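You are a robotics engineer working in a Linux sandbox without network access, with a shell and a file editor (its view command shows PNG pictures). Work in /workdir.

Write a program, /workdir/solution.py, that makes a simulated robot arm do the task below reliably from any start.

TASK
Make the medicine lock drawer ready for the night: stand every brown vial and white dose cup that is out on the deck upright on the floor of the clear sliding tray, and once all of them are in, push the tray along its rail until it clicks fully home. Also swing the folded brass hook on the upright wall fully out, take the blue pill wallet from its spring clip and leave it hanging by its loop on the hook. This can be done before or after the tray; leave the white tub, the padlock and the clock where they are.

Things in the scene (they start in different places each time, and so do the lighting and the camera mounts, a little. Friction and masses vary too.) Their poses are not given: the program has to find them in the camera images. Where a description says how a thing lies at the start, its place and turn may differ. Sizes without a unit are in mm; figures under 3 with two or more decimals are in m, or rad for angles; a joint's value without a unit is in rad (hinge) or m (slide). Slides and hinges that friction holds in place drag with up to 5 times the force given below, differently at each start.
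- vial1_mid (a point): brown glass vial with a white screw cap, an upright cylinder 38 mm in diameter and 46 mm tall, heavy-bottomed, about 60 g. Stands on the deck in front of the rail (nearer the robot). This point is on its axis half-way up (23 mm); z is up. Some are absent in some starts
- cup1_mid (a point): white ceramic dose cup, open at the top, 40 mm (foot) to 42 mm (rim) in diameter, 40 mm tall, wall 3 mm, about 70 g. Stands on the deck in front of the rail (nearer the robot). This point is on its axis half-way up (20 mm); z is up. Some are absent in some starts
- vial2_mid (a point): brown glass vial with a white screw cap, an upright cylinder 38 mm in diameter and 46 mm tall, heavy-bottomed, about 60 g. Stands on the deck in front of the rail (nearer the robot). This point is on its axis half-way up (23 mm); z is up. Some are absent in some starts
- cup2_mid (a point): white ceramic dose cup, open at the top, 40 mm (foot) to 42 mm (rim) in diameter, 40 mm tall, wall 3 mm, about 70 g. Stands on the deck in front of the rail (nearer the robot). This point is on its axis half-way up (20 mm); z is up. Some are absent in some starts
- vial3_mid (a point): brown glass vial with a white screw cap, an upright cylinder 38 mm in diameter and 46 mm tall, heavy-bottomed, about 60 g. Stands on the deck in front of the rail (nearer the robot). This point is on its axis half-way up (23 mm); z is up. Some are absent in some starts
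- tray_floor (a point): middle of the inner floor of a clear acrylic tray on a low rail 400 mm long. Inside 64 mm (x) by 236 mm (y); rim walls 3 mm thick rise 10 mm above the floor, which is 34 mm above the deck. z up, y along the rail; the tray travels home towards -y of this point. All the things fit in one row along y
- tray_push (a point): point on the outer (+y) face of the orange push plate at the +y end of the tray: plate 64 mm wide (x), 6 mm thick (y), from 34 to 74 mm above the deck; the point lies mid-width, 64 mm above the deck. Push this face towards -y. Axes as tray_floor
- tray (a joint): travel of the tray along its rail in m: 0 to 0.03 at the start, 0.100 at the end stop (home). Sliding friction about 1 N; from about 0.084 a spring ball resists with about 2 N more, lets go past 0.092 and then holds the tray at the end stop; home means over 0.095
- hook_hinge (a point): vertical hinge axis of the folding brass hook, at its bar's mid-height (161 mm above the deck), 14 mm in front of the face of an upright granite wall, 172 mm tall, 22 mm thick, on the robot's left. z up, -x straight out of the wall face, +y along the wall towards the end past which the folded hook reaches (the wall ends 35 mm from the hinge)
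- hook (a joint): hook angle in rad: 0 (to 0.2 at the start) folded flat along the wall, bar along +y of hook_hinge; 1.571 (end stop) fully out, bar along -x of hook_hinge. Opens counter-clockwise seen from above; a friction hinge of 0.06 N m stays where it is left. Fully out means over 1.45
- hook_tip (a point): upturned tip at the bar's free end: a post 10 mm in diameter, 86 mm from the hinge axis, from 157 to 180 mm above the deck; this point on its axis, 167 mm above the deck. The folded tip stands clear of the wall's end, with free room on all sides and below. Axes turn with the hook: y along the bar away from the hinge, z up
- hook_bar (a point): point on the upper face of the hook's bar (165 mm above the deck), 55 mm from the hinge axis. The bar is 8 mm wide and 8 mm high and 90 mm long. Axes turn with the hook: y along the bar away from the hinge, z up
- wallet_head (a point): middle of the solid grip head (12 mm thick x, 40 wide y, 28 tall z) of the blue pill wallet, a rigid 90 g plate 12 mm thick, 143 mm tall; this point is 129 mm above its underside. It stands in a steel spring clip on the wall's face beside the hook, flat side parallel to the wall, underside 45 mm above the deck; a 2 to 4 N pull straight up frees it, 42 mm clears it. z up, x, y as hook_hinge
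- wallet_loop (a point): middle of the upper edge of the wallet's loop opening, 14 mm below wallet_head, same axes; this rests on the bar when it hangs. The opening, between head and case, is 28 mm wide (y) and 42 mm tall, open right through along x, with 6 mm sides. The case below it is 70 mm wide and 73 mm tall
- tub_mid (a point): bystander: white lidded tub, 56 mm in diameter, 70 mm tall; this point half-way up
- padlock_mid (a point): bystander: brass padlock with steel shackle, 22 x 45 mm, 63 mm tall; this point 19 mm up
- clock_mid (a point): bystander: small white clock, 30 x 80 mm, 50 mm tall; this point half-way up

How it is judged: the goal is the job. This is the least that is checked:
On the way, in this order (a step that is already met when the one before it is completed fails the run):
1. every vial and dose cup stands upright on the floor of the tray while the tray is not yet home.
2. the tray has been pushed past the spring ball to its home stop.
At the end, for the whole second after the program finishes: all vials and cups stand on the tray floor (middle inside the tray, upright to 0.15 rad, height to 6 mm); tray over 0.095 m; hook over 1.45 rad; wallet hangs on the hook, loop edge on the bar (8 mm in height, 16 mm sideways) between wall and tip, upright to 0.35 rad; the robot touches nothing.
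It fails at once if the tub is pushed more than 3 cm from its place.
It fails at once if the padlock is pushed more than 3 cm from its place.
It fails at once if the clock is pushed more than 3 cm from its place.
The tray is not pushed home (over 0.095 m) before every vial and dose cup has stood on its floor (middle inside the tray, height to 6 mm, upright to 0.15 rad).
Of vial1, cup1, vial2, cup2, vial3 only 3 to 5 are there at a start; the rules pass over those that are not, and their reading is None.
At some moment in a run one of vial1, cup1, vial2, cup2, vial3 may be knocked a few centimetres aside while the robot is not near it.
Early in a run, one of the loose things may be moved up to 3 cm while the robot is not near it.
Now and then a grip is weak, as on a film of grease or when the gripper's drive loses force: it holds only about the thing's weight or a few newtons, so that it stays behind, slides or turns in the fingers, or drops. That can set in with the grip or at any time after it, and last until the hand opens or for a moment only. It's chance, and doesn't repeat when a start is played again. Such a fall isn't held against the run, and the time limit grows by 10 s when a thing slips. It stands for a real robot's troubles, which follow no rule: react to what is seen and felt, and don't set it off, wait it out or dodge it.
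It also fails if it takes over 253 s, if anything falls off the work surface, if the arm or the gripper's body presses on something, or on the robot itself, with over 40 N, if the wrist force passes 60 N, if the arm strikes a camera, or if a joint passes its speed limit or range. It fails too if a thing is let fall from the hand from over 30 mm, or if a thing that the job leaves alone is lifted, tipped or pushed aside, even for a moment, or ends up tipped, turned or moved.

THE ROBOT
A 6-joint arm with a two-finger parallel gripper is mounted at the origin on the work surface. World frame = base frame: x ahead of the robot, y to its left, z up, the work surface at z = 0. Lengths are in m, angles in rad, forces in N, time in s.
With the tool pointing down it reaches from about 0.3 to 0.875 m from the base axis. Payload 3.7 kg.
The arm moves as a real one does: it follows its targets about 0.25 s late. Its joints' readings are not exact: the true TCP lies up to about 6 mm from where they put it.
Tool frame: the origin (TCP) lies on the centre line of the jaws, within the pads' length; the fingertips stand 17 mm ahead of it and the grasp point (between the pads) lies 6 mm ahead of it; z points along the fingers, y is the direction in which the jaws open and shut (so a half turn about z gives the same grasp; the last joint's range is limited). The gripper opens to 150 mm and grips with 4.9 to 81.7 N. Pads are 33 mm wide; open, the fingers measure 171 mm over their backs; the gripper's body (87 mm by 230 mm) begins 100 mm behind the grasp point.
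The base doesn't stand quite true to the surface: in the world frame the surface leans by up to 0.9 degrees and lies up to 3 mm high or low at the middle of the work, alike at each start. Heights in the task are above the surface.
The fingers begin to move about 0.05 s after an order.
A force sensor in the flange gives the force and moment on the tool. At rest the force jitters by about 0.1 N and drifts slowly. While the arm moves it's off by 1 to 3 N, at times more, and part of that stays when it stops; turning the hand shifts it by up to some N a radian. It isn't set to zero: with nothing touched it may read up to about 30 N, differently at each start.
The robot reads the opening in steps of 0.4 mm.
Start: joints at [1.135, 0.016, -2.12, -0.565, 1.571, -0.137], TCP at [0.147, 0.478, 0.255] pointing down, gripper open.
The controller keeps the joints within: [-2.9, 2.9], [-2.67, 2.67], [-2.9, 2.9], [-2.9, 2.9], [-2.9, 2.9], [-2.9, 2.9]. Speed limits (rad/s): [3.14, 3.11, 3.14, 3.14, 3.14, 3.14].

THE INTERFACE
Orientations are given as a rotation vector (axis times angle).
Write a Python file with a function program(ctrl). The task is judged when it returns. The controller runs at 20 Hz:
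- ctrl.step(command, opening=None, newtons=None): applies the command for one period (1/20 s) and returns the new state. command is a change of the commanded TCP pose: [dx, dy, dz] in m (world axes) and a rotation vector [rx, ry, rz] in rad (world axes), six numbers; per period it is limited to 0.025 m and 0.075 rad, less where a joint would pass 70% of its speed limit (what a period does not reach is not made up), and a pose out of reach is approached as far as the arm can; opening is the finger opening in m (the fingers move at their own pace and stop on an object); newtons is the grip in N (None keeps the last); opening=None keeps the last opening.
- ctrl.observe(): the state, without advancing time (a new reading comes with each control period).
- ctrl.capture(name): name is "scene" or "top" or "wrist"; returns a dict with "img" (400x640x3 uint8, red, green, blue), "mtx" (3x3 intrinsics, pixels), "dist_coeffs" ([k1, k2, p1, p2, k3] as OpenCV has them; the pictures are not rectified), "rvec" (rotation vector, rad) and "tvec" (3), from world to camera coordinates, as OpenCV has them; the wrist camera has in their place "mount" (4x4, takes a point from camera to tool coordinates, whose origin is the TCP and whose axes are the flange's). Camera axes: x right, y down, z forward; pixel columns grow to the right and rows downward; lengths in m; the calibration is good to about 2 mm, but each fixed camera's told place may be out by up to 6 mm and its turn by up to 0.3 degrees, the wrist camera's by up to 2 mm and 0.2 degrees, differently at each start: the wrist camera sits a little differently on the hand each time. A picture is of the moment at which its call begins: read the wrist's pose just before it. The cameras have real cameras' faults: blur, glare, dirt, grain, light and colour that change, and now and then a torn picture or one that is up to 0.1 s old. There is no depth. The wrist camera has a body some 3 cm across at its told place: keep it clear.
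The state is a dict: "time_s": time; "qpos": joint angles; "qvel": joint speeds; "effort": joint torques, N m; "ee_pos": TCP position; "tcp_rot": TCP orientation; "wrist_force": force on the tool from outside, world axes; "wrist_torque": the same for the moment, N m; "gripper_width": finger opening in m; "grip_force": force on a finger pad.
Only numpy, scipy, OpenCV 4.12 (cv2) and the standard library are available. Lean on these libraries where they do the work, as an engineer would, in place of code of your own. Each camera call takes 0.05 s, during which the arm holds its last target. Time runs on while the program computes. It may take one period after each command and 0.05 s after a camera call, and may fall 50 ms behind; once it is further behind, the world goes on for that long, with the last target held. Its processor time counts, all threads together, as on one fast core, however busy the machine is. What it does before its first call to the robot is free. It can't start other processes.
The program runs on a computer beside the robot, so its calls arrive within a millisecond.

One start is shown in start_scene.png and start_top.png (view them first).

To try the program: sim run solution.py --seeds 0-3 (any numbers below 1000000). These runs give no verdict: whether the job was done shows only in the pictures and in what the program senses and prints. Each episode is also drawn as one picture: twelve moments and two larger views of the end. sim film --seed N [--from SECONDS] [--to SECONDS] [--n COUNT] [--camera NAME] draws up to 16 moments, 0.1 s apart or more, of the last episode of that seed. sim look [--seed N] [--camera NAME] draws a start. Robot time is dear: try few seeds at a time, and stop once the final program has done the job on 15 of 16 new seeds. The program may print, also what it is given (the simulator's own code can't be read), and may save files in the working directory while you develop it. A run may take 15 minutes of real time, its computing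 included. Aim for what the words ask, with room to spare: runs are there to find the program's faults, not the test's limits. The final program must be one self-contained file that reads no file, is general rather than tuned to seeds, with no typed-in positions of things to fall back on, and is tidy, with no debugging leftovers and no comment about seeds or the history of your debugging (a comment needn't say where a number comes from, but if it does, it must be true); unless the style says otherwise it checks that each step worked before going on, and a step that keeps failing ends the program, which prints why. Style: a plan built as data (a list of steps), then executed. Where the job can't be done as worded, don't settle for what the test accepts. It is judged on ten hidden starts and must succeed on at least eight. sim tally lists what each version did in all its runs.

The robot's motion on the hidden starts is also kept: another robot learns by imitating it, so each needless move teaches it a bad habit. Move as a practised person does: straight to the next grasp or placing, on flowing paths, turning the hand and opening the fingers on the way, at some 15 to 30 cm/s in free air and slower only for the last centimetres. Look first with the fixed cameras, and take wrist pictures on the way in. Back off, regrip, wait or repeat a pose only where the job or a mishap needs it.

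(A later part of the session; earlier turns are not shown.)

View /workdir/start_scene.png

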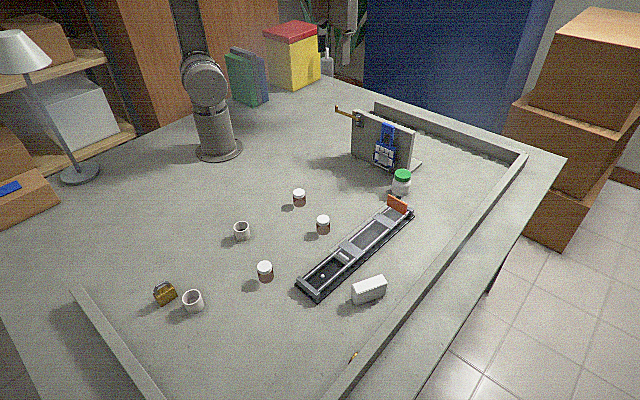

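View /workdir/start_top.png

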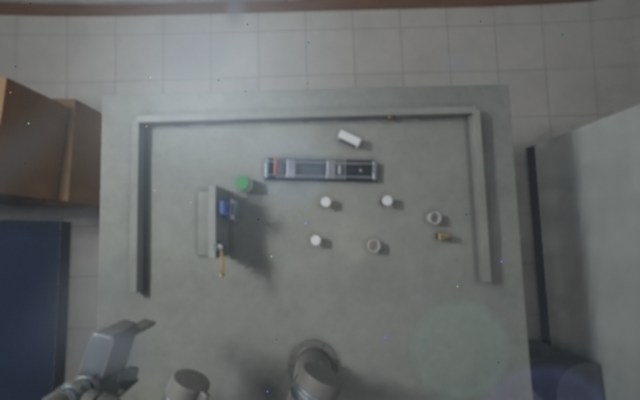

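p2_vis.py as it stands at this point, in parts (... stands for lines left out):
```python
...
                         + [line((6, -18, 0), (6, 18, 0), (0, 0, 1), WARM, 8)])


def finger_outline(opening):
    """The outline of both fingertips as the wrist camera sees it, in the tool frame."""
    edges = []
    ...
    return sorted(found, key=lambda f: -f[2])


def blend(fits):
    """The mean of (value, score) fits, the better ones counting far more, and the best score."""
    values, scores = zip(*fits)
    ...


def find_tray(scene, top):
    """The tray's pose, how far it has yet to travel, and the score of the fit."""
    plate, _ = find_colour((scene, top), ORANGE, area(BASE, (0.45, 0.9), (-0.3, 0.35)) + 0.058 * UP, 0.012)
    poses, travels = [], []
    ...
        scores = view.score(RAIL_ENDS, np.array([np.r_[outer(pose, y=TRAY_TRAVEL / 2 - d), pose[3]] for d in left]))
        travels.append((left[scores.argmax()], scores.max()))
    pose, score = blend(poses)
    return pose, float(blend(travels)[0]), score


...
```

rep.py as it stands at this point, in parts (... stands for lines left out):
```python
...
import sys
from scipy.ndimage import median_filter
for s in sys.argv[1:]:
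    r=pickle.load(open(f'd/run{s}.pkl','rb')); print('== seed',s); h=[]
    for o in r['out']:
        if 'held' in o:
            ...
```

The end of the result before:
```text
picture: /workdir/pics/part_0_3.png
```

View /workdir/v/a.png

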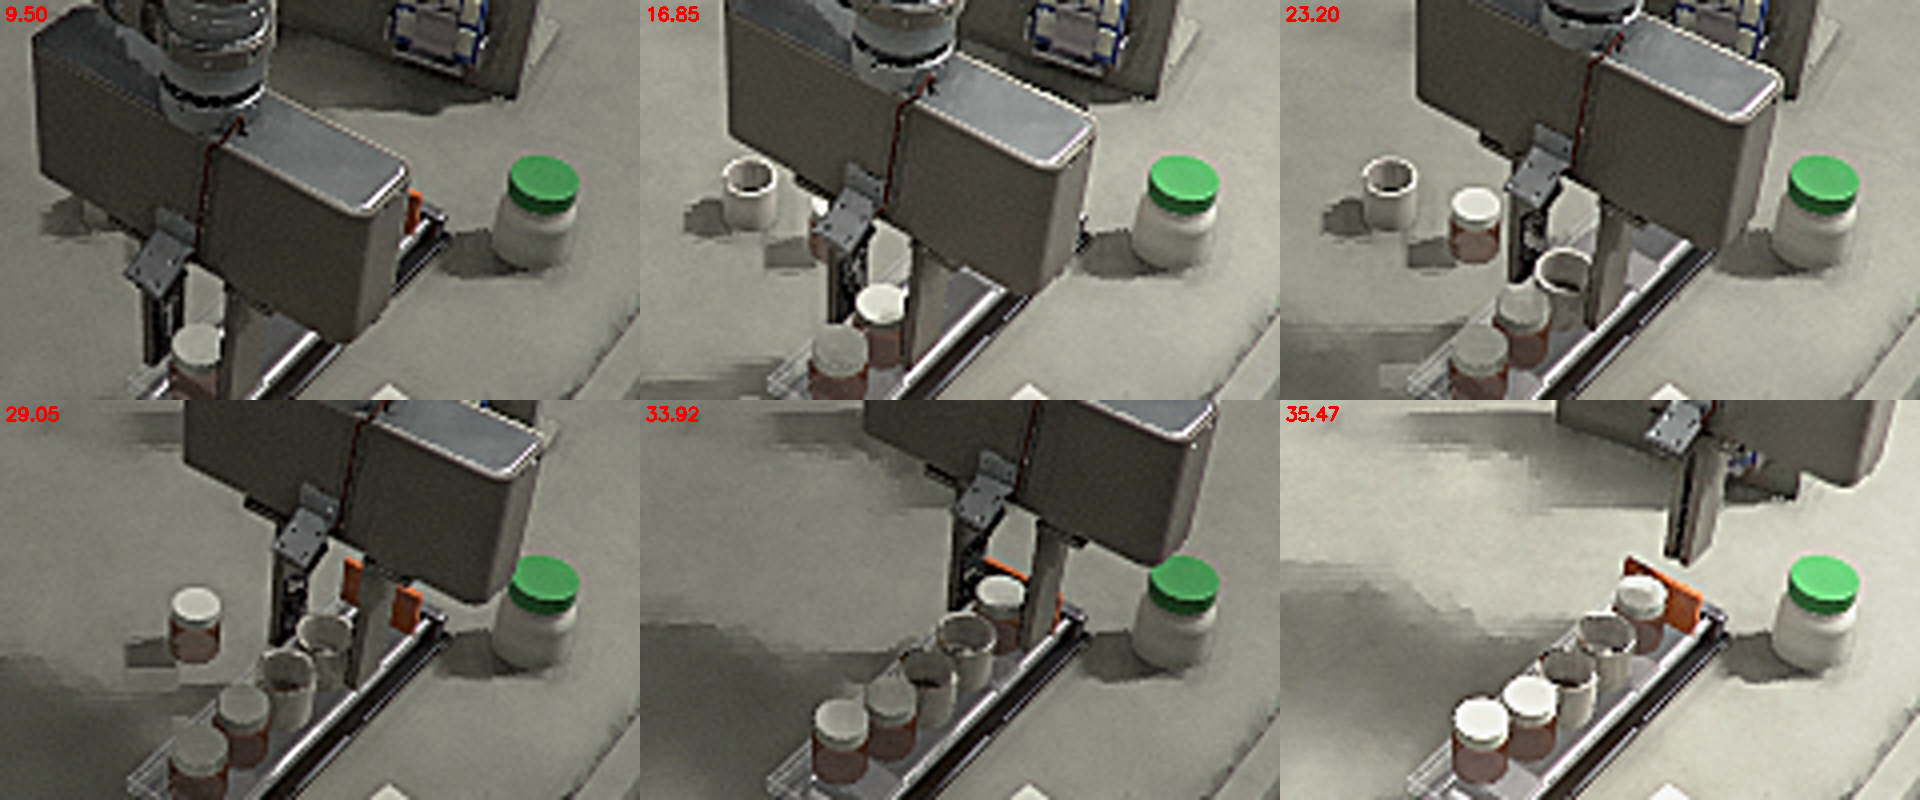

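```bash
cd /workdir; python3 - <<'E'
s=open('p2_vis.py').read()
s=s.replace('''def finger_outline(opening):''','''def lying_outline(kind, pose, eye):
    """A toppled vial or cup as seen from eye. The origin is under its middle, x points to its top."""
    radius, half = DIAMETER[kind] / 2 / MM, HEIGHT[kind] / 2 / MM
    to_eye = inner(pose, eye) / MM - (0, 0, radius)
    facing = to_eye * (0, 1, 1) / np.linalg.norm(to_eye[1:])
    side = np.cross(facing, (1, 0, 0))
    onto_side = Rotation.from_euler("y", np.pi / 2).as_matrix()

    def hoop(x, r, cue, whole):
        edges = moved(circle((0, 0, x), r, cue, 24), turn=onto_side)
        return edges if whole else edges[edges[:, :3] @ facing > 0.2 * r * MM]

    edges = [line(s * radius * side - (half, 0, 0), s * radius * side + (half, 0, 0), -s * side, ANY, 12)
             for s in (-1, 1)]
    edges += [hoop(s * half, radius, ANY, s * to_eye[0] > half) for s in (-1, 1)]
    if kind == "vial":
        for cue, inward in ((BRIGHT, 1), (WARM, -1)):
            edges.append(hoop(half - 12, radius, cue, False))
            edges[-1][:, 6:9] = (inward, 0, 0)
    elif to_eye[0] > half:
        edges.append(hoop(half, radius - 3.5, BRIGHT, True) * (1, 1, 1, 1, 1, 1, -1, -1, -1, 1))
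    return moved(np.vstack(edges), radius * MM * UP)


def finger_outline(opening):''')
s=s.replace('''def blend(fits):''','''def fit_row(view, kinds, grid, before):
    """Where things stand, in their known order, along the second axis of a grid in the tray.

    Returns a grid point and a score for each. `before` are their last places, which are slightly preferred."""
    maps = {kind: ring_map(view, kind, grid) for kind in set(kinds)}
    columns = np.arange(grid.shape[1])
    follows = (columns[:, None] - columns) * GRID >= 0.034
    total, choices = None, []
    for kind, last in zip(kinds, before):
        value = maps[kind] + 0.15 * (np.linalg.norm((grid - last)[..., :2], axis=2) < 0.006)
        options = np.zeros((len(columns), 1)) if total is None else np.where(follows, total, -np.inf)
        total = value.max(axis=0) + options.max(axis=1)
        choices.append((kind, value.argmax(axis=0), options.argmax(axis=1)))
    row, column = [], total.argmax()
    for kind, rows, previous in reversed(choices):
        row.append((grid[rows[column], column], float(maps[kind][rows[column], column])))
        column = previous[column]
    return row[::-1]


def clutter_map(view, grid):
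    """How much of a small closed outline there is around each point of the grid."""
    grey = cv2.GaussianBlur(view.colour(grid, GREY), (0, 0), 2.0)
    seen = cv2.erode(view.sees(grid).astype(np.uint8), np.ones((15, 15), np.uint8))
    return np.sqrt(np.maximum(cv2.cornerMinEigenVal(grey, 25), 0)) * seen


def fit_lying(views, kind, near, span):
    """The pose of a toppled vial or cup near a point, and the score of the fit."""
    def best(headings, places):
        fits = []
        for heading in headings:
            guesses = [np.r_[place[:3], heading] for place in places]
            each = [view.fit(lying_outline(kind, guess, view.eye), guess, (span, span, 0, 0), (0.003, 0.003, 1, 1), 2)
                    for view, guess in zip(views, guesses)]
            fits.append(([pose for pose, _ in each], np.mean([score for _, score in each])))
        return max(fits, key=lambda fit: fit[1])

    poses, _ = best(np.arange(24) * np.pi / 12, [near] * len(views))
    span = 0.003
    poses, score = best(poses[0][3] + np.linspace(-0.15, 0.15, 7), poses)
    return np.mean(poses, axis=0), score


def blend(fits):''')
s=s.replace('''    """The tray's pose, how far it has yet to travel, and the score of the fit."""''','''    """The tray's pose, that pose by the scene camera alone, how far it has yet to travel, and the score."""''').replace('return pose, float(blend(travels)[0]), score','return pose, poses[0][0], float(blend(travels)[0]), score')
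open('p2_vis.py','w').write(s)
s=open('p3_arm.py').read()
s=s.replace('''    def creep(self, point, touched):''','''    def creep(self, point, touched, speed):''').replace('speed=CREEP_SPEED','speed=speed').replace('CREEP_SPEED = 0.012\n','')
s=s.replace('''def skeleton(''','''def hand_points(opening):
    """Points on the outside of the fingers, the gripper's body, the camera and the wrist, in the tool frame."""
    reach = opening / 2 + FINGER_THICKNESS + 0.002
    return np.vstack([box_corners((-PAD_HALF_WIDTH, 0, PAD_HALF_WIDTH), (-reach, reach), (FINGERTIP, -0.02)),
                      box_corners((-0.046, 0.046), np.linspace(-0.115, 0.115, 9), (-0.094, -0.13, -0.17)),
                      box_corners((0.088,), (-0.012, 0.022), (-0.172,)),
                      box_corners((-0.06, 0.06), (-0.06, 0.06), (-0.26, -0.32))])


def skeleton(''')
s=s.replace('''        self.grip_force = state["grip_force"]\n''','')
open('p3_arm.py','w').write(s)
E
cat > p4_job.py <<'E'
# ---------------------------------------------------------------- what is where

OPEN = 0.066                # opening for vials and cups
GRIP_HEIGHT = 0.032         # of the TCP above a thing's foot; keeps the fingertips above the tray's rim
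TRAVEL_HEIGHT = 0.115       # the fingertips clear a loaded tray
CARRY_HEIGHT = 0.128        # so does a thing in the hand
WALL_HEIGHT = 0.228         # the fingertips clear the wall, the hook and the wallet
ASIDE = np.array([0.24, 0.33, 0.30])    # here the hand leaves the fixed cameras a clear view
SLOT_PITCH = 0.046
SLOTS = {1: (0,), 2: (-2, 2), 3: (-2, 0, 2), 4: (-2, -1, 1, 2), 5: (-2, -1, 0, 1, 2)}
SEEN = {"vial": 0.55, "cup": 0.42}      # least score of a wrist sighting


class Mishap(Exception):
    """A step did not work. `remedy` lists steps to take before it is tried again."""

    def __init__(self, message, remedy=()):
        super().__init__(message)
        self.remedy = list(remedy)


class Track:
    """A pose, taken from the fixed cameras at first and then sharpened by wrist sightings."""

    def __init__(self, pose):
        self.reset(pose)

    def reset(self, pose, doubt=0.01):
        """Start again from a pose, or from a point, that is good to about `doubt`."""
        self.pose = np.r_[pose, 0.0][:4]
        self.prior = (self.pose.copy(), np.eye(2) / doubt ** 2)
        self.sightings = deque(maxlen=8)
        self.sure = False

    def add(self, pose, blur, drift):
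        """Take in a sighting. A stale picture shifts it by up to `drift`, so it counts less in that direction."""
        spread = blur ** 2 * np.eye(2) + np.outer(drift, drift) * 0.4 ** 2
        self.sightings.append((pose - np.r_[0.12 * drift, 0, 0], np.linalg.inv(spread)))
        poses, weights = map(np.array, zip(self.prior, *self.sightings))
        places = poses[:, :2]

        def misfits(place):
            return np.einsum("ni,nij,nj->n", places - place, weights, places - place)

        place = min(places[::-1], key=lambda p: np.log1p(misfits(p) / 4).sum())
        for _ in range(3):
            trust = 1 / (1 + misfits(place) / 4)
            trusted = weights * trust[:, None, None]
            place = np.linalg.solve(trusted.sum(axis=0), np.einsum("nij,nj->i", trusted, places))
        self.pose = np.r_[place, pose[2], np.median(poses[:, 3] if len(poses) % 2 else poses[1:, 3])]
        self.sure = np.sum(trust[1:] > 0.4) >= 2 and np.linalg.eigvalsh(trusted.sum(axis=0))[0] > 0.0035 ** -2


@dataclass(eq=False)
class Thing:
    """A vial or a cup. Its place is the middle of its foot, or the point under its middle when it lies."""
    kind: str
    track: Track
    slot: int = None
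    state: str = "waiting"      # or "stowed", "lost", "lying"
    handled: bool = False

    @property
    def place(self):
        return self.track.pose[:3]

    @property
    def in_tray(self):
        return self.place[2] > TRAY_FLOOR / 2


class World:
    """The map of the deck, and the looking that keeps it up to date."""

    def __init__(self, ctrl, arm):
        self.ctrl, self.arm = ctrl, arm
        self.looked_at = -1.0
        self.things = []

    def survey(self):
        """Map the deck with the fixed cameras."""
        self.arm.calibrate_camera()
        scene, top = (fixed_view([self.ctrl.capture(name) for _ in range(3)]) for name in ("scene", "top"))
        tray, self.tray_by_scene, self.tray_travel, tray_score = find_tray(scene, top)
        hinge, wall_score = find_wall(scene, top)
        if min(tray_score, wall_score) < 0.45:
            raise Mishap("the tray or the wall is not to be seen")
        self.tray, self.hinge = Track(tray), Track(hinge)
        self.tray_start = None
        self.first_views = scene, top
        self.deck = area(tray, (-0.42, -0.05), (-0.42, 0.42))
        padlock, _ = find_colour([scene], YELLOW, area(tray, (-0.4, -0.06), (-0.5, 0.0)) + 0.022 * UP, 0.01)
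        tub, _ = find_colour([scene, top], GREEN, area(tray, (-0.2, 0.2), (0.1, 0.5)) + 0.068 * UP, 0.015)
        self.bystanders = [(padlock, 0.034, 0.063), (tub, 0.034, 0.070)]
        found = [f for f in find_standing(self.deck, scene, top) if self.on_open_deck(f[1])][:5]
        self.things = [Thing(kind, Track(foot)) for kind, foot, score in found if score > 0.64]
        print("DBG survey", tray, self.tray_travel, hinge, [(k, f, round(s, 2)) for k, f, s in found], self.arm.camera_shift)
        if not self.things:
            raise Mishap("no vial or cup is to be seen")

    def fixed(self, name, count=1):
        view = fixed_view([self.ctrl.capture(name) for _ in range(count)])
        self.arm.hide_in(view)
        return view

    def glance(self):
        """A wrist view, or None if the last one is very recent."""
        if self.arm.time - self.looked_at < 0.14:
            return None
        view = self.arm.look()
        self.looked_at = self.arm.time
        return view

    def sight(self, view, model, track, span, turn=0.0, least=0.6):
        """Look for a model near its track, and add what is found. None if the view does not show the spot."""
        if view.shows(model, track.pose) < 7:
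            return None
        pose, score = view.fit(model, track.pose, (span, span, 0, turn))
        print("DBG sight %.2f n%d" % (self.arm.time, len(model)), pose * (1e3, 1e3, 1e3, 1), "%.2f v%.2f" % (score, np.linalg.norm(self.arm.velocity)), track.pose[:2] * 1e3, track.sure, self.arm.tcp)
        if score < least:
            return False
        sight_line, velocity = pose[:3] - view.eye, self.arm.velocity
        drift = 0.1 * (velocity - sight_line * velocity[2] / sight_line[2])[:2]
        track.add(pose, 0.001 + 0.01 * apart(pose, self.arm.tcp), drift)
        return True

    def sight_thing(self, view, thing, span=0.02):
        return self.sight(view, TOPS[thing.kind], thing.track, span, least=SEEN[thing.kind])

    def on_open_deck(self, point):
        return (inner(self.hinge.pose, point)[0] < -0.02 and apart(point, BASE) > 0.28
                and abs(inner(self.tray.pose, point)[0]) > 0.05
                and all(apart(point, centre) > radius for centre, radius, _ in self.bystanders))

    def having(self, *states):
        return [thing for thing in self.things if thing.state in states]

    def tray_floor(self):
        return area(self.tray.pose, (-0.04, 0.04), (-0.125, 0.125)) + TRAY_FLOOR * UP

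    def along_tray(self, thing):
        return inner(self.tray.pose, thing.place)[1]

    def review(self, view, grid):
        """Follow waiting things that have moved. Returns (kind, foot) of what stands on the grid besides."""
        if grid[0, 0, 2] == 0:
            found = [f for f in find_standing(grid, view) if self.on_open_deck(f[1])]
        else:
            found = [f for f in find_standing(grid, view) if abs(inner(self.tray.pose, f[1])[0]) < 0.022]
        known = self.having("waiting", "stowed")
        unseen = [t for t in self.having("waiting") if all(apart(t.place, foot) > 0.018 for _, foot, _ in found)]
        strays = []
        for kind, foot, score in found:
            if score < 0.68 or any(apart(t.place, foot) <= 0.018 for t in known):
                continue
            distances = {t: apart(t.place, foot) + 0.04 * (t.kind != kind) for t in unseen}
            thing = min(distances, key=distances.get, default=None)
            if thing and distances[thing] < 0.12:
                print(f"a {thing.kind} has moved by {apart(thing.place, foot) / MM:.0f} mm")
                thing.track.reset(foot)
                unseen.remove(thing)
            else:
                strays.append((kind, foot))
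        return strays

    def review_tray(self, scene):
        """Follow things that have been knocked along the tray. Returns those that no longer seem to stand."""
        row = sorted(self.having("stowed"), key=self.along_tray)
        if not row:
            return []
        bias = (self.tray_by_scene - self.tray_start)[:3] * (1, 1, 0)
        fits = fit_row(scene, [t.kind for t in row], self.tray_floor() + bias, [t.place + bias for t in row])
        print("DBG row", self.arm.time, *["%s %.0f %.0f %.2f" % (t.kind, *(f - bias - t.place)[:2] * 1e3, s) for t, (f, s) in zip(row, fits)])
        doubtful = []
        for thing, (foot, score) in zip(row, fits):
            if score < 0.3:
                if scene.sees((thing.place + HEIGHT[thing.kind] * UP)[None, None]).all():
                    doubtful.append(thing)
            elif apart(foot - bias, thing.place) > 0.007 and score > 0.45:
                print(f"a {thing.kind} in the tray has moved by {apart(foot - bias, thing.place) / MM:.0f} mm")
                thing.track.reset(foot - bias)
        return doubtful

    def search(self, thing):
        """Find a lost thing, standing or lying, with the fixed cameras."""
        views = self.fixed("scene", 3), self.fixed("top", 3)
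        for grid in (self.deck, self.tray_floor()):
            for _, foot in self.review(views[0], grid):
                thing.track.reset(foot)
                thing.state = "waiting"
                return True
        grid = area(self.tray.pose, (-0.42, 0.16), (-0.42, 0.42)) + 0.025 * UP
        news = [np.maximum(clutter_map(now, grid) - clutter_map(first, grid), 0)
                for now, first in zip(views, self.first_views)]
        news = cv2.GaussianBlur(sum(n / n.max() for n in news), (0, 0), 4)
        peaks = sorted(map(tuple, np.argwhere(news == cv2.dilate(news, np.ones((21, 21), np.uint8)))), key=news.__getitem__)
        spots = [grid[p] for p in reversed(peaks) if all(apart(grid[p], t.place) > 0.035 for t in self.having("waiting", "stowed"))]
        fits = []
        for spot in spots[:4]:
            x, y, _ = inner(self.tray.pose, spot)
            fits.append(fit_lying(views, thing.kind, at_height(spot, TRAY_FLOOR * (abs(x) < 0.03 and abs(y) < 0.118)), 0.021))
        print("DBG lying", fits)
        pose, score = max(fits, key=lambda fit: fit[1], default=(None, 0))
        if score < 0.5:
            return False
        thing.track.reset(pose)
        thing.state = "lying"
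        return True

    def gap(self, points, ignore):
        """The least distance from the points to anything on the deck but `ignore`."""
        posts = self.bystanders + [(outer(self.tray.pose, x, 0.121), 0.012, 0.074) for x in (-0.022, 0, 0.022)]
        posts += [(t.place, DIAMETER[t.kind] / 2, t.place[2] + HEIGHT[t.kind])
                  for t in self.things if t is not ignore and t.state != "lost"]
        gaps = [np.maximum(np.linalg.norm((points - centre)[:, :2], axis=1) - radius, points[:, 2] - top)
                for centre, radius, top in posts]
        for pose, low, high, top in ((self.tray.pose, (-0.037, -0.255), (0.037, 0.185), TRAY_FLOOR + 0.01),
                                     (self.hinge.pose, (-0.025, -0.19), (0.1, 0.095), WALLET_TOP)):
            flat = inner(pose, points)[:, :2]
            gaps.append(np.maximum(np.maximum(low - flat, flat - high).max(axis=1), points[:, 2] - top))
        return np.min(gaps)

    def room_for(self, thing):
        """The free spot along the tray that is nearest to the thing's slot, or None."""
        radius = DIAMETER[thing.kind] / 2
        ys = np.arange(-0.1, 0.1, 0.0005)
        gaps = np.min([0.118 - abs(ys) - radius] + [abs(ys - self.along_tray(t)) - radius - DIAMETER[t.kind] / 2
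                                                    for t in self.having("stowed") if t is not thing], axis=0)
        cost = abs(ys - thing.slot * SLOT_PITCH) + 3 * np.maximum(0.004 - gaps, 0) + (gaps < 0.0025)
        return ys[cost.argmin()] if cost.min() < 1 else None


# ---------------------------------------------------------------- the steps

@dataclass
class Step:
    """An action, which may return further steps to be taken next."""
    name: str
    action: callable
    arguments: tuple = ()
    failures: int = 0


class Job:
    def __init__(self, ctrl):
        self.arm = Arm(ctrl)
        self.world = World(ctrl, self.arm)
        self.hook_angle = 0.0
        self.wallet = None

    def plan(self):
        """Survey the deck, and list the steps, with the things in the order that makes the way shortest."""
        world = self.world
        world.survey()
        slots = SLOTS[len(world.things)]
        places = [outer(world.tray.pose, y=slot * SLOT_PITCH) for slot in slots]

        def length(order):
            way = [self.arm.tcp] + [p for thing, place in zip(order, places) for p in (thing.place, place)]
            return sum(map(apart, way, way[1:]))

        order = min(itertools.permutations(world.things), key=length)
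        for thing, slot in zip(order, slots):
            thing.slot = slot
        return [*map(self.stow_step, order),
                Step("push the tray home", self.close_tray),
                Step("swing the hook out", self.swing_hook),
                Step("hang the wallet on the hook", self.hang_wallet),
                Step("check the tray once more", self.check_load)]

    def stow_step(self, thing):
        return Step(f"stand a {thing.kind} in the tray", self.stow, (thing,))

    # ------------------------------------------------ moving about

    def travel(self, point, yaw, pitch=0.0, overlap=RAMP):
        """Queue the way to a point, keeping above the wall and the hook while near them."""
        start, end = self.arm.goal, np.r_[point, yaw, pitch]
        margin = -0.075 - 0.07 * np.sin(self.hook_angle)
        a, b = (inner(self.world.hinge.pose, p[:3])[0] for p in (start, end))
        if (a > margin) != (b > margin):
            via = start + (margin - a) / (b - a) * (end - start)
            if via[2] < WALL_HEIGHT and (start if a > margin else end)[2] > WALLET_TOP:
                self.arm.glide(at_height(via, WALL_HEIGHT), *via[3:], overlap=overlap)
                overlap = RAMP
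        self.arm.glide(point, yaw, pitch, overlap=overlap)

    def withdraw(self):
        """After a mishap: stop, and rise clear."""
        arm = self.arm
        arm.halt()
        if 0 < arm.width < 0.006 and arm.opening == 0 and arm.tcp[2] < WALLET_TOP - 0.04:
            arm.opening = None
        height = WALL_HEIGHT if arm.tcp[2] > CARRY_HEIGHT + 0.02 else TRAVEL_HEIGHT
        arm.glide(at_height(arm.goal, max(arm.goal[2], height)), speed=0.15)
        arm.arrive(0.01)

    def hand_gap(self, thing, tcp, yaw, pitch=0.0):
        return self.world.gap(tcp + hand_turn(yaw, pitch).apply(hand_points(OPEN)), thing)

    # ------------------------------------------------ vials and cups

    def stow(self, thing):
        """Stand a thing in the tray, wherever and however it is now."""
        world = self.world
        if thing.state == "lost":
            self.travel(ASIDE, np.pi / 2)
            self.arm.arrive(0.01)
            if not world.search(thing):
                if thing.handled:
                    raise Mishap(f"the {thing.kind} is nowhere to be seen")
                world.things.remove(thing)
                return print(f"what looked like a {thing.kind} is none")
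        for _ in range(3):
            if thing.state == "lying":
                self.turn_over(thing)
        if thing.state == "lying":
            raise Mishap(f"the {thing.kind} still lies on its side")
        if not thing.in_tray and world.room_for(thing) is None:
            raise Mishap("the tray has no gap left", self.closing_up_steps())
        self.approach(thing)
        if thing.in_tray:
            thing.state = "stowed"
        else:
            self.put(thing, self.pick(thing))

    def closing_up_steps(self):
        """Steps that move the things in the tray up to its far end."""
        world = self.world
        row = sorted(world.having("stowed"), key=world.along_tray)
        for slot, thing in enumerate(row + world.having("waiting", "lost", "lying"), -2):
            thing.slot = slot
        return [Step(f"move a {thing.kind} along the tray", self.reseat, (thing,))
                for thing in row if world.along_tray(thing) > thing.slot * SLOT_PITCH + 0.004]

    def reseat(self, thing):
        if thing.state != "stowed":
            return [self.stow_step(thing)]
        thing.state = "waiting"
        self.approach(thing)
        self.put(thing, self.pick(thing))

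    def grasp_yaw(self, thing):
        """The turn nearest to that needed at the tray which leaves the fingers room."""
        square = self.world.tray.pose[3] + np.pi / 2
        tcp = thing.place + GRIP_HEIGHT * UP
        return min(square + np.arange(-11, 7) * 0.15,
                   key=lambda yaw: abs(yaw - square) + 300 * max(0.014 - self.hand_gap(thing, tcp, yaw), 0))

    def aim_at(self, thing):
        """Keep the path on a standing thing, and an eye on its neighbours."""
        arm, world = self.arm, self.world
        if apart(arm.tcp, thing.place) > 0.15 or arm.tcp[2] < thing.place[2] + 0.07 or not (view := world.glance()):
            return
        if not world.sight_thing(view, thing) and not thing.track.sure:
            nearby = world.tray_floor() if thing.in_tray else area(np.r_[thing.place, 0], (-0.11, 0.11), (-0.11, 0.11))
            world.review(view, nearby)
        for other in world.having("waiting"):
            if other is not thing and apart(other.place, thing.place) < 0.12 and not other.track.sure:
                if world.sight_thing(view, other) is False:
                    world.review(view, area(np.r_[at_height(other.place, 0), 0], (-0.08, 0.08), (-0.08, 0.08)))
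        arm.steer(thing.place)

    def approach(self, thing):
        """Bring the open hand over a standing thing."""
        arm = self.arm
        for other in self.world.having("waiting"):
            other.track.reset(other.place)
        arm.opening = OPEN
        self.travel(at_height(thing.place, TRAVEL_HEIGHT), self.grasp_yaw(thing), overlap=0.25)
        arm.run(RAMP, lambda: self.aim_at(thing))
        if not arm.wait(lambda: self.aim_at(thing) or thing.track.sure and apart(arm.tcp, thing.place) < 0.075, 1.8):
            thing.state = "lost"
            raise Mishap(f"the {thing.kind} does not stand where it did")

    def pick(self, thing):
        """Go down and grip. Returns the thing's foot in the tool frame."""
        arm = self.arm
        tcp = thing.place + GRIP_HEIGHT * UP
        if self.hand_gap(thing, tcp, arm.goal[3]) < 0.004:
            yaw = self.grasp_yaw(thing)
            if self.hand_gap(thing, tcp, yaw) < -0.003:
                raise Mishap(f"there is no room for the fingers around the {thing.kind}")
            arm.glide(at_height(tcp, TRAVEL_HEIGHT), yaw)
            arm.run(0.1)
        arm.glide(tcp, speed=0.15, overlap=0.1 if thing.in_tray else RAMP)
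        arm.run(0.55, lambda: self.aim_at(thing))
        bumped = arm.feel(-UP, 9)
        if arm.arrive(0.005, lambda: self.aim_at(thing) or bumped()):
            raise Mishap(f"the fingers met something on the way down to the {thing.kind}")
        self.grip(thing)
        thing.kind = "cup" if arm.width > 0.0392 else "vial"
        return (thing.place - arm.tcp) @ arm.hand * (1, 0, 1)

    def grip(self, thing):
        if abs(self.arm.grip(14) - DIAMETER[thing.kind]) > 0.0055:
            self.arm.release(OPEN)
            raise Mishap(f"the fingers missed the {thing.kind}")
        print("DBG grip", self.arm.time, self.arm.width, self.arm.tcp, thing.place)
        thing.handled = True

    def mind_grip(self, thing):
        """If the fingers have closed on nothing, the thing is now somewhere below them."""
        arm = self.arm
        if arm.width < 0.032:
            x, y, _ = inner(self.world.tray.pose, arm.tcp)
            thing.track.reset(at_height(arm.tcp, TRAY_FLOOR * (abs(x) < 0.025 and abs(y) < 0.118)))
            thing.state = "waiting"
            raise Mishap(f"the {thing.kind} slipped from the fingers")

    def lower(self, thing, height, watch=lambda: None):
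        """Let the held thing down until it stands, which should be with the TCP at `height`. False if it fouls."""
        arm = self.arm
        touched = arm.feel(-UP, 4.5)

        def mind():
            self.mind_grip(thing)
            return watch() or touched()

        arm.glide(at_height(arm.goal, height + 0.0005), speed=0.11)
        if not arm.run(0.2, mind):
            arm.creep(at_height(arm.goal, height - 0.003), mind, 0.012)
        print("DBG put", arm.time, inner(self.world.tray.pose, arm.tcp), arm.tcp[2] - height)
        return arm.tcp[2] < height + 0.03

    def put(self, thing, foot):
        """Carry the held thing to a free spot in the tray, stand it there and see that it stays."""
        arm, world = self.arm, self.world
        yaw = world.tray.pose[3] + np.pi / 2
        origin = arm.goal
        y = world.room_for(thing)
        shape = box_corners((-0.021, 0.021), (-0.021, 0.021), (0, HEIGHT[thing.kind]))

        def over_spot():
            return at_height(outer(world.tray.pose, y=y) - hand_turn(yaw, 0).apply(foot), CARRY_HEIGHT)

        def aim():
            self.mind_grip(thing)
            if apart(arm.tcp, arm.goal) < 0.15 and arm.tcp[2] > 0.105 and (view := world.glance()):
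                for place in [arm.tcp + arm.hand @ foot] + [t.place for t in world.having("stowed")]:
                    view.hide(place + shape)
                world.sight(view, TRAY, world.tray, 0.016)
                arm.steer(over_spot())

        def give_up(why):
            arm.glide(at_height(arm.goal, CARRY_HEIGHT), speed=0.2)
            arm.glide(at_height(origin, CARRY_HEIGHT), origin[3])
            arm.run(0.1, lambda: self.mind_grip(thing))
            self.lower(thing, thing.place[2] + foot[2])
            arm.release(OPEN)
            raise Mishap(why)

        if y is None:
            give_up("the tray has no gap left")
        if world.tray_start is not None:
            world.tray.reset(world.tray.pose, 0.002)
        arm.glide(at_height(origin, CARRY_HEIGHT), speed=0.2)
        arm.glide(over_spot(), yaw, overlap=0.3)
        arm.run(0.45, aim)
        if world.having("stowed"):
            world.review_tray(world.fixed("scene"))
            if (y := world.room_for(thing)) is None:
                give_up("the tray has no gap left")
            arm.steer(over_spot())
        arm.run(0.12, aim)
        if not arm.wait(lambda: aim() or (world.tray.sure or world.tray_start is not None)
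                        and apart(arm.tcp, arm.goal) < 0.015, 2.0):
            give_up("the wrist camera does not find the tray")
        if not self.lower(thing, TRAY_FLOOR + foot[2], aim):
            give_up("something is in the way in the tray")
        arm.release(OPEN)
        if world.tray_start is None:
            world.tray_start = world.tray.pose.copy()
        thing.track.reset(at_height(arm.tcp + arm.hand @ foot, TRAY_FLOOR), 0.002)
        thing.state = "stowed"
        arm.glide(at_height(arm.goal, TRAVEL_HEIGHT), speed=0.2)
        arm.run(0.4)
        if not arm.wait(lambda: (view := world.glance()) and world.sight_thing(view, thing, 0.008), 1.0):
            thing.state = "waiting"
            raise Mishap(f"the {thing.kind} does not stand where it was put")
        if world.having("waiting"):
            world.review(world.fixed("scene"), world.deck)

    def inspect(self, thing):
        """Look at a lying thing from beyond both its ends."""
        arm = self.arm
        pose = thing.track.pose
        yaw = min((pose[3] + np.pi / 2 + k * np.pi for k in range(-4, 4)), key=lambda yaw: abs(yaw - arm.goal[3] / 2))
        spots = [outer(pose, x) - turned(yaw) @ (0.04, 0, 0) for x in (-0.1, 0.1)]
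        near_wall = max(inner(self.world.hinge.pose, spot)[0] for spot in spots) > -0.09
        views = []
        for spot in sorted(spots, key=lambda spot: apart(spot, arm.goal)):
            self.travel(at_height(spot, WALL_HEIGHT if near_wall else CARRY_HEIGHT), yaw)
            arm.arrive(0.002)
            views.append(arm.look())
        pose, score = fit_lying(views, thing.kind, pose, 0.021)
        print("DBG inspect", pose, score)
        if score < 0.55:
            thing.state = "lost"
            raise Mishap(f"the {thing.kind} does not lie where it seemed to")
        thing.track.reset(pose)

    def turn_over(self, thing):
        """Grip a lying thing aslant and swing it upright; where it lies awkwardly, only lay it in the open."""
        arm, world = self.arm, self.world
        arm.opening = OPEN
        self.inspect(thing)
        pose, half = thing.track.pose, HEIGHT[thing.kind] / 2

        def workable(tcp, yaw, pitch, lean, margin):
            """The wrist must lean sideways or away from the base, lest the elbow come down on the deck."""
            bearing = np.arctan2(tcp[1], tcp[0])
            return (abs(yaw - bearing) < 2.3 and (lean is None or np.cos(lean - bearing) > -0.2)
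                    and self.hand_gap(thing, tcp, yaw, pitch) > margin)

        options = []
        for k in range(-4, 4):
            yaw, pitch = pose[3] + k * np.pi, np.pi / 4 * (1 if k % 2 else -1)
            aslant, above = outer(pose, 0.029 - half, 0, 0.028), outer(pose, 0, 0, 0.029)
            if not thing.in_tray and workable(aslant, yaw, pitch, pose[3], 0.004):
                options.append((0, abs(yaw - arm.goal[3]), aslant, yaw, pitch))
            if workable(above, yaw, 0.0, None, -0.002):
                options.append((1, abs(yaw - arm.goal[3]), above, yaw, 0.0))
        if not options:
            raise Mishap(f"there is no room for the fingers around the lying {thing.kind}")
        _, _, tcp, yaw, pitch = min(options, key=lambda option: option[:2])

        # The thing needs room, and so does a hand that leans towards its foot, or next time towards its top.
        spots = [outer(world.tray.pose, x, y, 0.029 - TRAY_FLOOR)
                 for x in np.arange(-0.3, -0.09, 0.03) for y in np.arange(-0.24, 0.25, 0.04)]
        choices = sorted(((spot, turn) for spot in spots if 0.4 < apart(spot, BASE) < 0.62 for turn in np.arange(-8, 9) * 0.3),
                         key=lambda choice: apart(choice[0], tcp) + 0.1 * abs(choice[1]))
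        slant = pitch or np.pi / 4 * np.cos(yaw - pose[3])
        lean = pose[3] + (np.pi if pitch else 0)
        spot, turn = next((c for c in choices if world.gap(c[0][None] * (1, 1, 0), thing) > 0.06
                           and workable(c[0], yaw + c[1], -slant, lean + c[1], 0.01)), (None, None))
        if spot is None:
            raise Mishap(f"there is no room to stand the {thing.kind} up")

        arm.glide(at_height(tcp, CARRY_HEIGHT), yaw, pitch)
        arm.glide(tcp, speed=0.1, overlap=0.1)
        arm.run(0.7)
        if arm.arrive(0.003, arm.feel(-UP, 8)):
            raise Mishap(f"the fingers met something on the way down to the {thing.kind}")
        self.grip(thing)
        marker = (outer(pose, -half, 0, DIAMETER[thing.kind] / 2) if pitch else pose[:3]) - arm.tcp
        marker = hand_turn(yaw + turn, -pitch).apply(marker @ arm.hand)
        arm.glide(at_height(tcp, CARRY_HEIGHT), speed=0.2)
        arm.glide(at_height(spot, CARRY_HEIGHT), yaw + turn, -pitch, overlap=0.2)
        arm.run(0.1, lambda: self.mind_grip(thing))
        self.lower(thing, -marker[2])
        arm.release(OPEN)
        thing.track.reset(np.r_[at_height(arm.tcp + marker, 0), 0 if pitch else pose[3] + turn])
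        thing.state = "waiting" if pitch else "lying"
        arm.glide(at_height(arm.goal, CARRY_HEIGHT), speed=0.15)
        arm.run(0.1)

    # ------------------------------------------------ the tray

    def check_load(self):
        """See that everything stands in the tray and that nothing is left on the deck."""
        world = self.world
        scene = world.fixed("scene")
        for thing in world.review_tray(scene):
            thing.state = "waiting"
        for kind, foot in world.review(scene, world.deck):
            free = set(SLOTS[5]) - {thing.slot for thing in world.things}
            if free:
                world.things.append(Thing(kind, Track(foot), min(free)))
        if left := world.having("waiting"):
            raise Mishap("not everything is seen to stand in the tray", map(self.stow_step, left))

    def close_tray(self):
        """Push the plate with the edges of the closed fingers until the tray meets its end stop."""
        arm, world = self.arm, self.world
        touching = PLATE_FACE + PAD_HALF_WIDTH + 0.002
        homeward = -turned(world.tray.pose[3])[:, 1]
        home = touching + inner(world.tray.pose, world.tray_start[:3])[1] - world.tray_travel

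        def at(y, z=0.073):
            return at_height(outer(world.tray.pose, y=y), z)

        self.travel(at(touching + 0.009, TRAVEL_HEIGHT), world.tray.pose[3] + np.pi / 2, overlap=0.2)
        arm.wait(lambda: arm.tcp[2] > 0.1, 2.0)
        arm.opening, arm.newtons = 0.0, 20
        arm.run(0.15)
        self.check_load()
        arm.glide(at(touching + 0.009), speed=0.12, overlap=0.15)
        if arm.run(0.1, arm.feel(-UP, 9)):
            raise Mishap("the fingers met something behind the push plate")
        stopped = arm.feel(homeward, 11)
        arm.glide(at(touching - 0.003), speed=0.04)
        arm.glide(at(home + 0.003), speed=0.08)
        hit = arm.run(0.2, stopped) or arm.creep(at(home - 0.01), stopped, 0.012)
        pushed = touching - inner(world.tray.pose, arm.tcp)[1]
        print("DBG push", hit, touching - pushed - home, arm.time)
        for track in [world.tray] + [thing.track for thing in world.things]:
            track.reset(track.pose + np.r_[max(pushed, 0) * homeward, 0], 0.002)
        arm.glide(arm.goal[:3] - 0.008 * homeward, speed=0.1, ramp=0.15)
        arm.run(0.1)
        if not hit or touching - pushed > home + 0.007:
            raise Mishap("the tray did not reach its end stop")
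        arm.glide(at_height(arm.goal, TRAVEL_HEIGHT), overlap=0.15)

    # ------------------------------------------------ the hook and the wallet

    def read_hook(self, view):
        """Update the hook's angle. False if the view does not show the bar."""
        hinge = self.world.hinge.pose
        pose, score = view.fit(BAR, hinge + (0, 0, 0, 0.8), (0, 0, 0, 0.96), (1, 1, 1, 0.04))
        print("DBG hook", self.arm.time, pose[3] - hinge[3], score)
        if score > 0.55:
            self.hook_angle = pose[3] - hinge[3]
        return score > 0.55

    def swing_hook(self):
        """Sweep the bar round with a corner of the closed fingers until it meets its stop."""
        arm, world = self.arm, self.world
        hinge = world.hinge
        first = self.hook_angle - 0.25 if self.hook_angle > 0.3 else -0.14
        along_wall = turned(hinge.pose[3])[:, 1]

        def at(angle, z=0.168):
            corner = turned(angle) @ (0.004, 0.058, 0)
            return at_height(outer(hinge.pose, *corner + (FINGER_THICKNESS, PAD_HALF_WIDTH, 0)), z)

        def aim():
            if apart(arm.tcp, arm.goal) < 0.13 and arm.tcp[2] > 0.2 and (view := world.glance()):
                world.sight(view, WALL, hinge, 0.016, 0.06)
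                arm.steer(at(first))

        arm.opening = 0.0
        self.travel(at(first, WALL_HEIGHT), hinge.pose[3] - np.pi / 2)
        arm.run(0.25, aim)
        if not arm.wait(lambda: aim() or hinge.sure, 1.5):
            raise Mishap("the wrist camera does not find the hinge")
        arm.glide(at(first), speed=0.13)
        bumped = arm.feel(-UP, 9)
        if arm.run(0.25, lambda: aim() or bumped()):
            raise Mishap("the fingers met something behind the hook")
        stopped = arm.feel(-along_wall, 10)
        for angle in np.linspace(first, np.pi / 2 - 0.045, 10)[1:]:
            arm.glide(at(angle), speed=0.08)
        if not arm.run(0.2, stopped):
            stopped = arm.feel(-along_wall, 4)
            hit = arm.creep(at(np.pi / 2 + 0.08), stopped, 0.005)
            print("DBG swing", hit, inner(hinge.pose, arm.tcp) - inner(hinge.pose, at(np.pi / 2)), arm.time)
        arm.glide(arm.goal[:3] + 0.006 * along_wall, speed=0.1, ramp=0.1)
        arm.glide(at_height(arm.goal, WALL_HEIGHT), overlap=0.1)
        arm.run(0.15)
        if not arm.wait(lambda: (view := world.glance()) and self.read_hook(view) and self.hook_angle > 1.5, 1.0):
            raise Mishap(f"the hook is not seen to be fully out (at {self.hook_angle:.2f} rad)")

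    def hang_wallet(self):
        """Draw the wallet from its clip, thread its loop over the tip and let it down on the bar."""
        self.thread_wallet(self.draw_wallet())

    def draw_wallet(self):
        """Grip the wallet's head and pull it out of the clip. Returns its loop's edge in the tool frame."""
        arm, world = self.arm, self.world
        hinge = world.hinge
        drawn_before = self.wallet is not None
        head = Track(self.wallet if drawn_before else np.r_[outer(hinge.pose, *CLIP), hinge.pose[3]])

        def aim():
            if arm.tcp[2] > head.pose[2] + 0.022 and (view := world.glance()):
                world.sight(view, HEAD, head, 0.008, least=0.7)
                arm.steer(head.pose)

        arm.opening = 0.04
        arm.glide(at_height(arm.goal, max(arm.goal[2], WALL_HEIGHT + 0.042 * drawn_before)))
        arm.glide(at_height(head.pose, arm.goal[2]), hinge.pose[3] - np.pi / 2, speed=0.2, overlap=0.2)
        if drawn_before:
            arm.arrive(0.002)
            pose, score = arm.look().fit(HEAD, head.pose + (0, 0, 0.022, 0), (0.002, 0.0, 0.026, 0))
            print("DBG again", pose, score)
            if score < 0.7:
                raise Mishap("the wallet is not in its clip")
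            head.reset(np.r_[at_height(head.pose, max(pose[2], WALLET_TOP)), head.pose[3]])
        arm.run(0.25, aim)
        if not arm.wait(lambda: aim() or head.sure, 1.5):
            raise Mishap("the wrist camera does not find the wallet")
        # The head is gripped above the wall's top: the gap behind it is hardly wider than a finger.
        arm.opening = 0.022
        arm.glide(head.pose[:3], speed=0.06, overlap=0.15)
        bumped = arm.feel(-UP, 7)
        if arm.arrive(0.002, lambda: aim() or bumped()):
            raise Mishap("the fingers met something on the way down to the wallet")
        if not drawn_before:
            self.wallet = head.pose.copy()
        if abs(arm.grip(18) - 0.012) > 0.003:
            arm.release(0.022)
            raise Mishap("the fingers missed the wallet")
        print("DBG wallet", arm.time, arm.width, inner(hinge.pose, arm.tcp), arm.force - arm.steady_force)
        loop = (head.pose[:3] - 0.028 * UP - arm.tcp) @ arm.hand * (1, 0, 1)
        arm.glide(at_height(arm.goal, WALLET_TOP + 0.058), speed=0.11)
        arm.run(0.15, self.mind_wallet)
        return loop

    def mind_wallet(self):
        if self.arm.width < 0.008:
            raise Mishap("the wallet slipped from the fingers")

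    def thread_wallet(self, loop):
        arm, world = self.arm, self.world
        hinge = world.hinge.pose
        reach = hand_turn(*arm.goal[3:]).apply(loop)
        on_bar, over_tip = 0.165, 0.192

        def at(x, y, z):
            """The TCP's place when the loop's edge is at x, y from the hinge and z above the deck."""
            return at_height(outer(hinge, x, y), z) - reach

        arm.glide(at(-0.116, -0.045, over_tip + 0.012), speed=0.2, overlap=0.15)
        arm.glide(at(-0.116, 0, over_tip), speed=0.15)
        arm.run(0.15, self.mind_wallet)
        arm.glide(at(-0.052, 0, over_tip), speed=0.09, overlap=0.15)
        caught = arm.feel(turned(hinge[3])[:, 0], 6)
        if arm.run(0.25, lambda: self.mind_wallet() or caught()):
            arm.glide(at(-0.116, 0, over_tip), speed=0.06)
            raise Mishap("the loop caught on the hook's tip")
        touched = arm.feel(-UP, 4)
        arm.glide(at(-0.052, 0, on_bar + 0.001), speed=0.05, overlap=0.25)
        hit = arm.run(0.2, touched) or arm.creep(at(-0.052, 0, on_bar - 0.005), touched, 0.012)
        print("DBG hang", hit, (arm.tcp + reach)[2] - on_bar, arm.time)
        arm.release(0.028)
        arm.glide(at_height(arm.goal, 0.255), speed=0.18)
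        arm.run(0.1)
        hung = np.r_[at_height(outer(hinge, -0.052), on_bar + 0.028), hinge[3]]

        def hangs():
            view = world.glance()
            if view: print("DBG hung", view.fit(HEAD, hung, (0.02, 0.02, 0, 0.2), (0.002, 0.002, 1, 0.1)), hung)
            return view and view.fit(HEAD, hung, (0.02, 0.02, 0, 0.2), (0.002, 0.002, 1, 0.1))[1] > 0.7

        if not arm.wait(hangs, 1.5):
            raise Mishap("the wallet does not hang on the hook")


# ---------------------------------------------------------------- running the plan

TRIES = 6


def program(ctrl):
    job = Job(ctrl)
    plan = deque([Step("survey the deck", job.plan)])
    while plan:
        step = plan.popleft()
        try:
            plan.extendleft(reversed(step.action(*step.arguments) or []))
            print(f"{job.arm.time:5.1f} s  done: {step.name}")
        except Mishap as mishap:
            print(f"{job.arm.time:5.1f} s  failed to {step.name}: {mishap}")
            job.withdraw()
            step.failures += 1
            if step.failures == TRIES:
                print(f"Giving up: could not {step.name} in {TRIES} tries; {mishap}.")
                return
            plan.extendleft(reversed(mishap.remedy + [step]))
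    job.arm.run()
    print("The tray is loaded and home, and the wallet hangs on the hook.")
E
cat > rep.py <<'E'
from u import *
import sys
for s in sys.argv[1:]:
    r=pickle.load(open(f'd/run{s}.pkl','rb')); print('== seed',s,peaks(r))
    for o in r['out']:
        if not any(k in o for k in ('sight','done','G grip')): print(' ',o[:260])
E
sed -i 's/done: stand/done: /' go.sh; ./go.sh 3,10,11,12 | grep -v "drawn"; python3 rep.py 3 10 11 12
```

```text
seed 3: ran (55.31 s, 0.36 s of it while the program computed)
  peaks (forces smoothed over 0.04 s; joint_speed as a share of its limit): {'wrist_N': 18.52, 'joint_speed': 0.45}
    a vial in the tray has moved by 20 mm
     35.1 s  failed to push the tray home: not everything is seen to stand in the tray
    a vial in the tray has moved by 10 mm
    The tray is loaded and home, and the wallet hangs on the hook.
seed 10: ran (45.81 s, 0.61 s of it while the program computed)
  peaks (forces smoothed over 0.04 s; joint_speed as a share of its limit): {'wrist_N': 17.91, 'joint_speed': 0.43}
    a cup has moved by 45 mm
     27.1 s  failed to push the tray home: not everything is seen to stand in the tray
    The tray is loaded and home, and the wallet hangs on the hook.
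seed 11: ran (40.03 s, 0.43 s of it while the program computed)
  peaks (forces smoothed over 0.04 s; joint_speed as a share of its limit): {'wrist_N': 12.71, 'joint_speed': 0.45}
    a vial in the tray has moved by 12 mm
    The tray is loaded and home, and the wallet hangs on the hook.
seed 12: stopped at 62.43 s: the force at the wrist passed 60 N (62.43 s, 0.34 s of it while the program computed)
  peaks (forces smoothed over 0.04 s; joint_speed as a share of its limit): {'wrist_N': 66.16, 'joint_speed': 0.41}
    a vial has moved by 75 mm
     48.4 s  failed to check the tray once more: not everything is seen to stand in the tray
     53.1 s  failed to stand a vial in the tray: the vial does not stand where it did
     58.8 s  failed to stand a vial in the tray: the vial does not stand where it did
4 run

== seed 3 [(40.61, 13), (46.01, 14)]
  DBG survey [ 0.6636 -0.0172  0.034  -0.0117] 0.08498252876041786 [0.4807 0.2777 0.161  1.7179] [('vial', array([ 0.5475, -0.3719,  0.    ]), 0.96), ('vial', array([0.5621, 0.0199, 0.    ]), 0.93), ('vial', array([ 0.4131, -0.2303,  0.    ]), 0.92), ('cup', arr
  DBG put 8.675 [ 0.001  -0.0908  0.0335] -0.0003362974396674129
  DBG row 13.8583 vial 1 0 0.44
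  DBG put 15.7583 [ 0.0004 -0.0448  0.0337] -0.00018083584908223926
  DBG row 20.4583 vial 2 -0 0.86 vial 0 -0 0.86
  DBG put 22.9083 [0.0002 0.0011 0.0318] -0.0021119681886355574
  DBG row 27.2583 vial 2 0 0.81 vial 2 -1 0.80 cup -1 1 0.71
  DBG put 29.0583 [0.0004 0.0481 0.0337] -0.0001800961320051475
  DBG row 32.4083 vial 2 1 0.76 vial 2 -1 0.77 cup -0 1 0.68 cup -1 1 0.69
  DBG put 34.1583 [0.0004 0.0933 0.0338] -0.00014780884166595842
  DBG row 35.1083 vial -10 17 0.66 vial -2 5 0.23 cup 1 1 0.24 cup -1 1 0.40 vial 4 -4 0.37
  a vial in the tray has moved by 20 mm
   35.1 s  failed to push the tray home: not everything is seen to stand in the tray
  DBG row 37.6583 vial 2 -2 0.65 vial -0 6 0.34 cup 1 1 0.41 cup -1 1 0.52 vial 4 2 0.17
  DBG push True 0.0004608648939585097 40.5083
  DBG swing True [ 0.0003 -0.0006  0.0004] 45.9083
  DBG hook 46.4083 1.5824000000000003 0.9568883895874023
  DBG wallet 49.1583 0.012059 [-0.0085 -0.1219  0.0284] [-0.6843 -0.9274  1.2188]
  DBG hang True 8.110770710703652e-05 53.1083
  DBG hung (array([0.4896, 0.2322, 0.193 , 1.7251]), 0.9353790283203125) [0.4896 0.2314 0.193  1.7251]
  DBG row 53.8583 vial 0 4 0.67 vial -0 10 0.65 cup -1 5 0.62 cup -1 3 0.60 vial -0 2 0.74
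  a vial in the tray has moved by 10 mm
  The tray is loaded and home, and the wallet hangs on the hook.
== seed 10 [(31.37, 17), (36.47, 15)]
  DBG survey [ 0.6502 -0.1143  0.034   0.0165] 0.07932193137868142 [0.5117 0.195  0.161  1.5429] [('vial', array([ 0.3857, -0.2086,  0.    ]), 0.97), ('vial', array([ 0.5456, -0.326 ,  0.    ]), 0.96), ('vial', array([ 0.5205, -0.0144,  0.    ]), 0.93), ('cup', 
  DBG put 8.8417 [ 0.0009 -0.0919  0.0336] -0.00032575696797153275
  DBG row 12.9917 vial -2 -1 0.80
  DBG put 14.8917 [ 0.0001 -0.0451  0.0338] -0.00016806930895489625
  a cup has moved by 45 mm
  DBG row 18.9917 vial 0 -3 0.82 vial 1 -3 0.67
  DBG put 20.7417 [0.0004 0.0473 0.0336] -0.0001876461926330758
  DBG row 24.2917 vial 0 -2 0.86 vial 2 -2 0.69 cup -2 1 0.67
  DBG put 26.1417 [0.0007 0.0934 0.0337] -0.00015232627104576346
  DBG row 27.0917 vial -1 -2 0.72 vial 2 -3 0.65 cup -0 -1 0.75 vial -1 -2 0.16
   27.1 s  failed to push the tray home: not everything is seen to stand in the tray
  DBG row 28.4667 vial -1 -2 0.70 vial 2 -3 0.63 cup -1 1 0.74 vial -1 -1 0.34
  DBG push True 0.0003602830673028745 31.2167
  DBG swing True [0.0007 0.0001 0.0006] 36.3167
  DBG hook 36.8167 1.5664000000000002 0.9427597045898437
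  DBG wallet 39.5667 0.012059 [-0.0093 -0.1209  0.0284] [-1.2195 -0.7626  1.3744]
  DBG hang True 0.0001311651580755413 43.5167
  DBG hung (array([0.5115, 0.1393, 0.193 , 1.5389]), 0.9306754006279839) [0.512  0.1381 0.193  1.5549]
  DBG row 44.2667 vial -1 2 0.85 vial 2 -1 0.80 cup -1 3 0.63 vial -1 -1 0.79
  The tray is loaded and home, and the wallet hangs on the hook.
== seed 11 [(30.7, 12)]
  DBG survey [0.6702 0.0207 0.034  0.0313] 0.09408610511684054 [0.3814 0.3576 0.161  1.5256] [('vial', array([0.5505, 0.073 , 0.    ]), 0.95), ('vial', array([ 0.3503, -0.2455,  0.    ]), 0.93), ('cup', array([ 0.5136, -0.2203,  0.    ]), 0.83)] [ 0.0012 -0.0004
  DBG put 8.975 [ 0.0008 -0.0913  0.0335] -0.0003610786413437289
  DBG row 13.9 vial -1 -2 0.75
  DBG put 15.8 [0.0004 0.001  0.0338] -0.00015243377700066563
  DBG row 19.3 vial -0 -1 0.85 cup 1 -2 0.76
  DBG put 21.05 [0.0002 0.0934 0.0337] -0.0001647954956274511
  DBG row 22.0 vial -0 -1 0.80 cup 1 -2 0.64 vial 1 -5 0.56
  DBG push True 0.0009077071244261853 24.9
  DBG swing True [ 0.0008 -0.0014  0.0008] 30.6
  DBG hook 31.1 1.5936 0.9078115463256836
  DBG wallet 33.85 0.012059 [-0.0077 -0.1215  0.0283] [-1.3241 -0.9072  1.7013]
  DBG hang True 0.00016480398523965878 37.75
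  DBG hung (array([0.3869, 0.314 , 0.193 , 1.4712]), 0.9208555221557617) [0.3857 0.3132 0.193  1.4952]
  DBG row 38.5 vial -0 1 0.84 cup 1 2 0.76 vial 11 5 0.88
  a vial in the tray has moved by 12 mm
  The tray is loaded and home, and the wallet hangs on the hook.
== seed 12 [(40.59, 13), (56.64, 45), (62.39, 48)]
  DBG survey [ 0.6849 -0.0085  0.034  -0.0807] 0.09350000000000003 [0.4025 0.3825 0.161  1.5509] [('vial', array([ 0.5215, -0.218 ,  0.    ]), 0.94), ('vial', array([ 0.5476, -0.0435,  0.    ]), 0.93), ('vial', array([ 0.4522, -0.0819,  0.    ]), 0.92), ('cup', 
  DBG put 8.025 [ 0.001  -0.0913  0.0336] -0.00028937952750383855
  DBG row 13.9417 vial 2 -3 0.94
  DBG put 15.6917 [ 0.0004 -0.0454  0.0336] -0.0003644727319435104
  DBG row 20.5917 vial 2 -1 0.87 cup -0 0 0.73
  DBG put 22.4917 [0.0004 0.047  0.0337] -0.00018353304276841342
  a vial has moved by 75 mm
  DBG row 28.5417 vial 2 -2 0.85 cup -1 -0 0.68 vial 0 -5 0.68
  DBG put 30.7917 [0.0002 0.0935 0.0317] -0.0021435824641380247
  DBG row 31.7417 vial 2 -2 0.86 cup -0 2 0.71 vial 0 -5 0.85 vial 1 -6 0.54
  DBG push True -0.00012138494972681324 34.6917
  DBG swing True [ 0.0007 -0.0013  0.0007] 40.4917
  DBG hook 40.9917 1.5904 0.9450779914855957
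  DBG wallet 43.7417 0.012059 [-0.0088 -0.1229  0.0283] [-1.2342 -0.9355  1.2145]
  DBG hang True 0.00013003895977894975 47.6917
  DBG hung (array([0.3978, 0.3451, 0.193 , 1.5365]), 0.9390441046820747) [0.3961 0.3439 0.193  1.5605]
  DBG row 48.4417 vial 2 2 0.78 cup -0 4 0.57 vial 1 -1 0.85 vial 2 -2 0.83
   48.4 s  failed to check the tray once more: not everything is seen to stand in the tray
   53.1 s  failed to stand a vial in the tray: the vial does not stand where it did
   58.8 s  failed to stand a vial in the tray: the vial does not stand where it did
```

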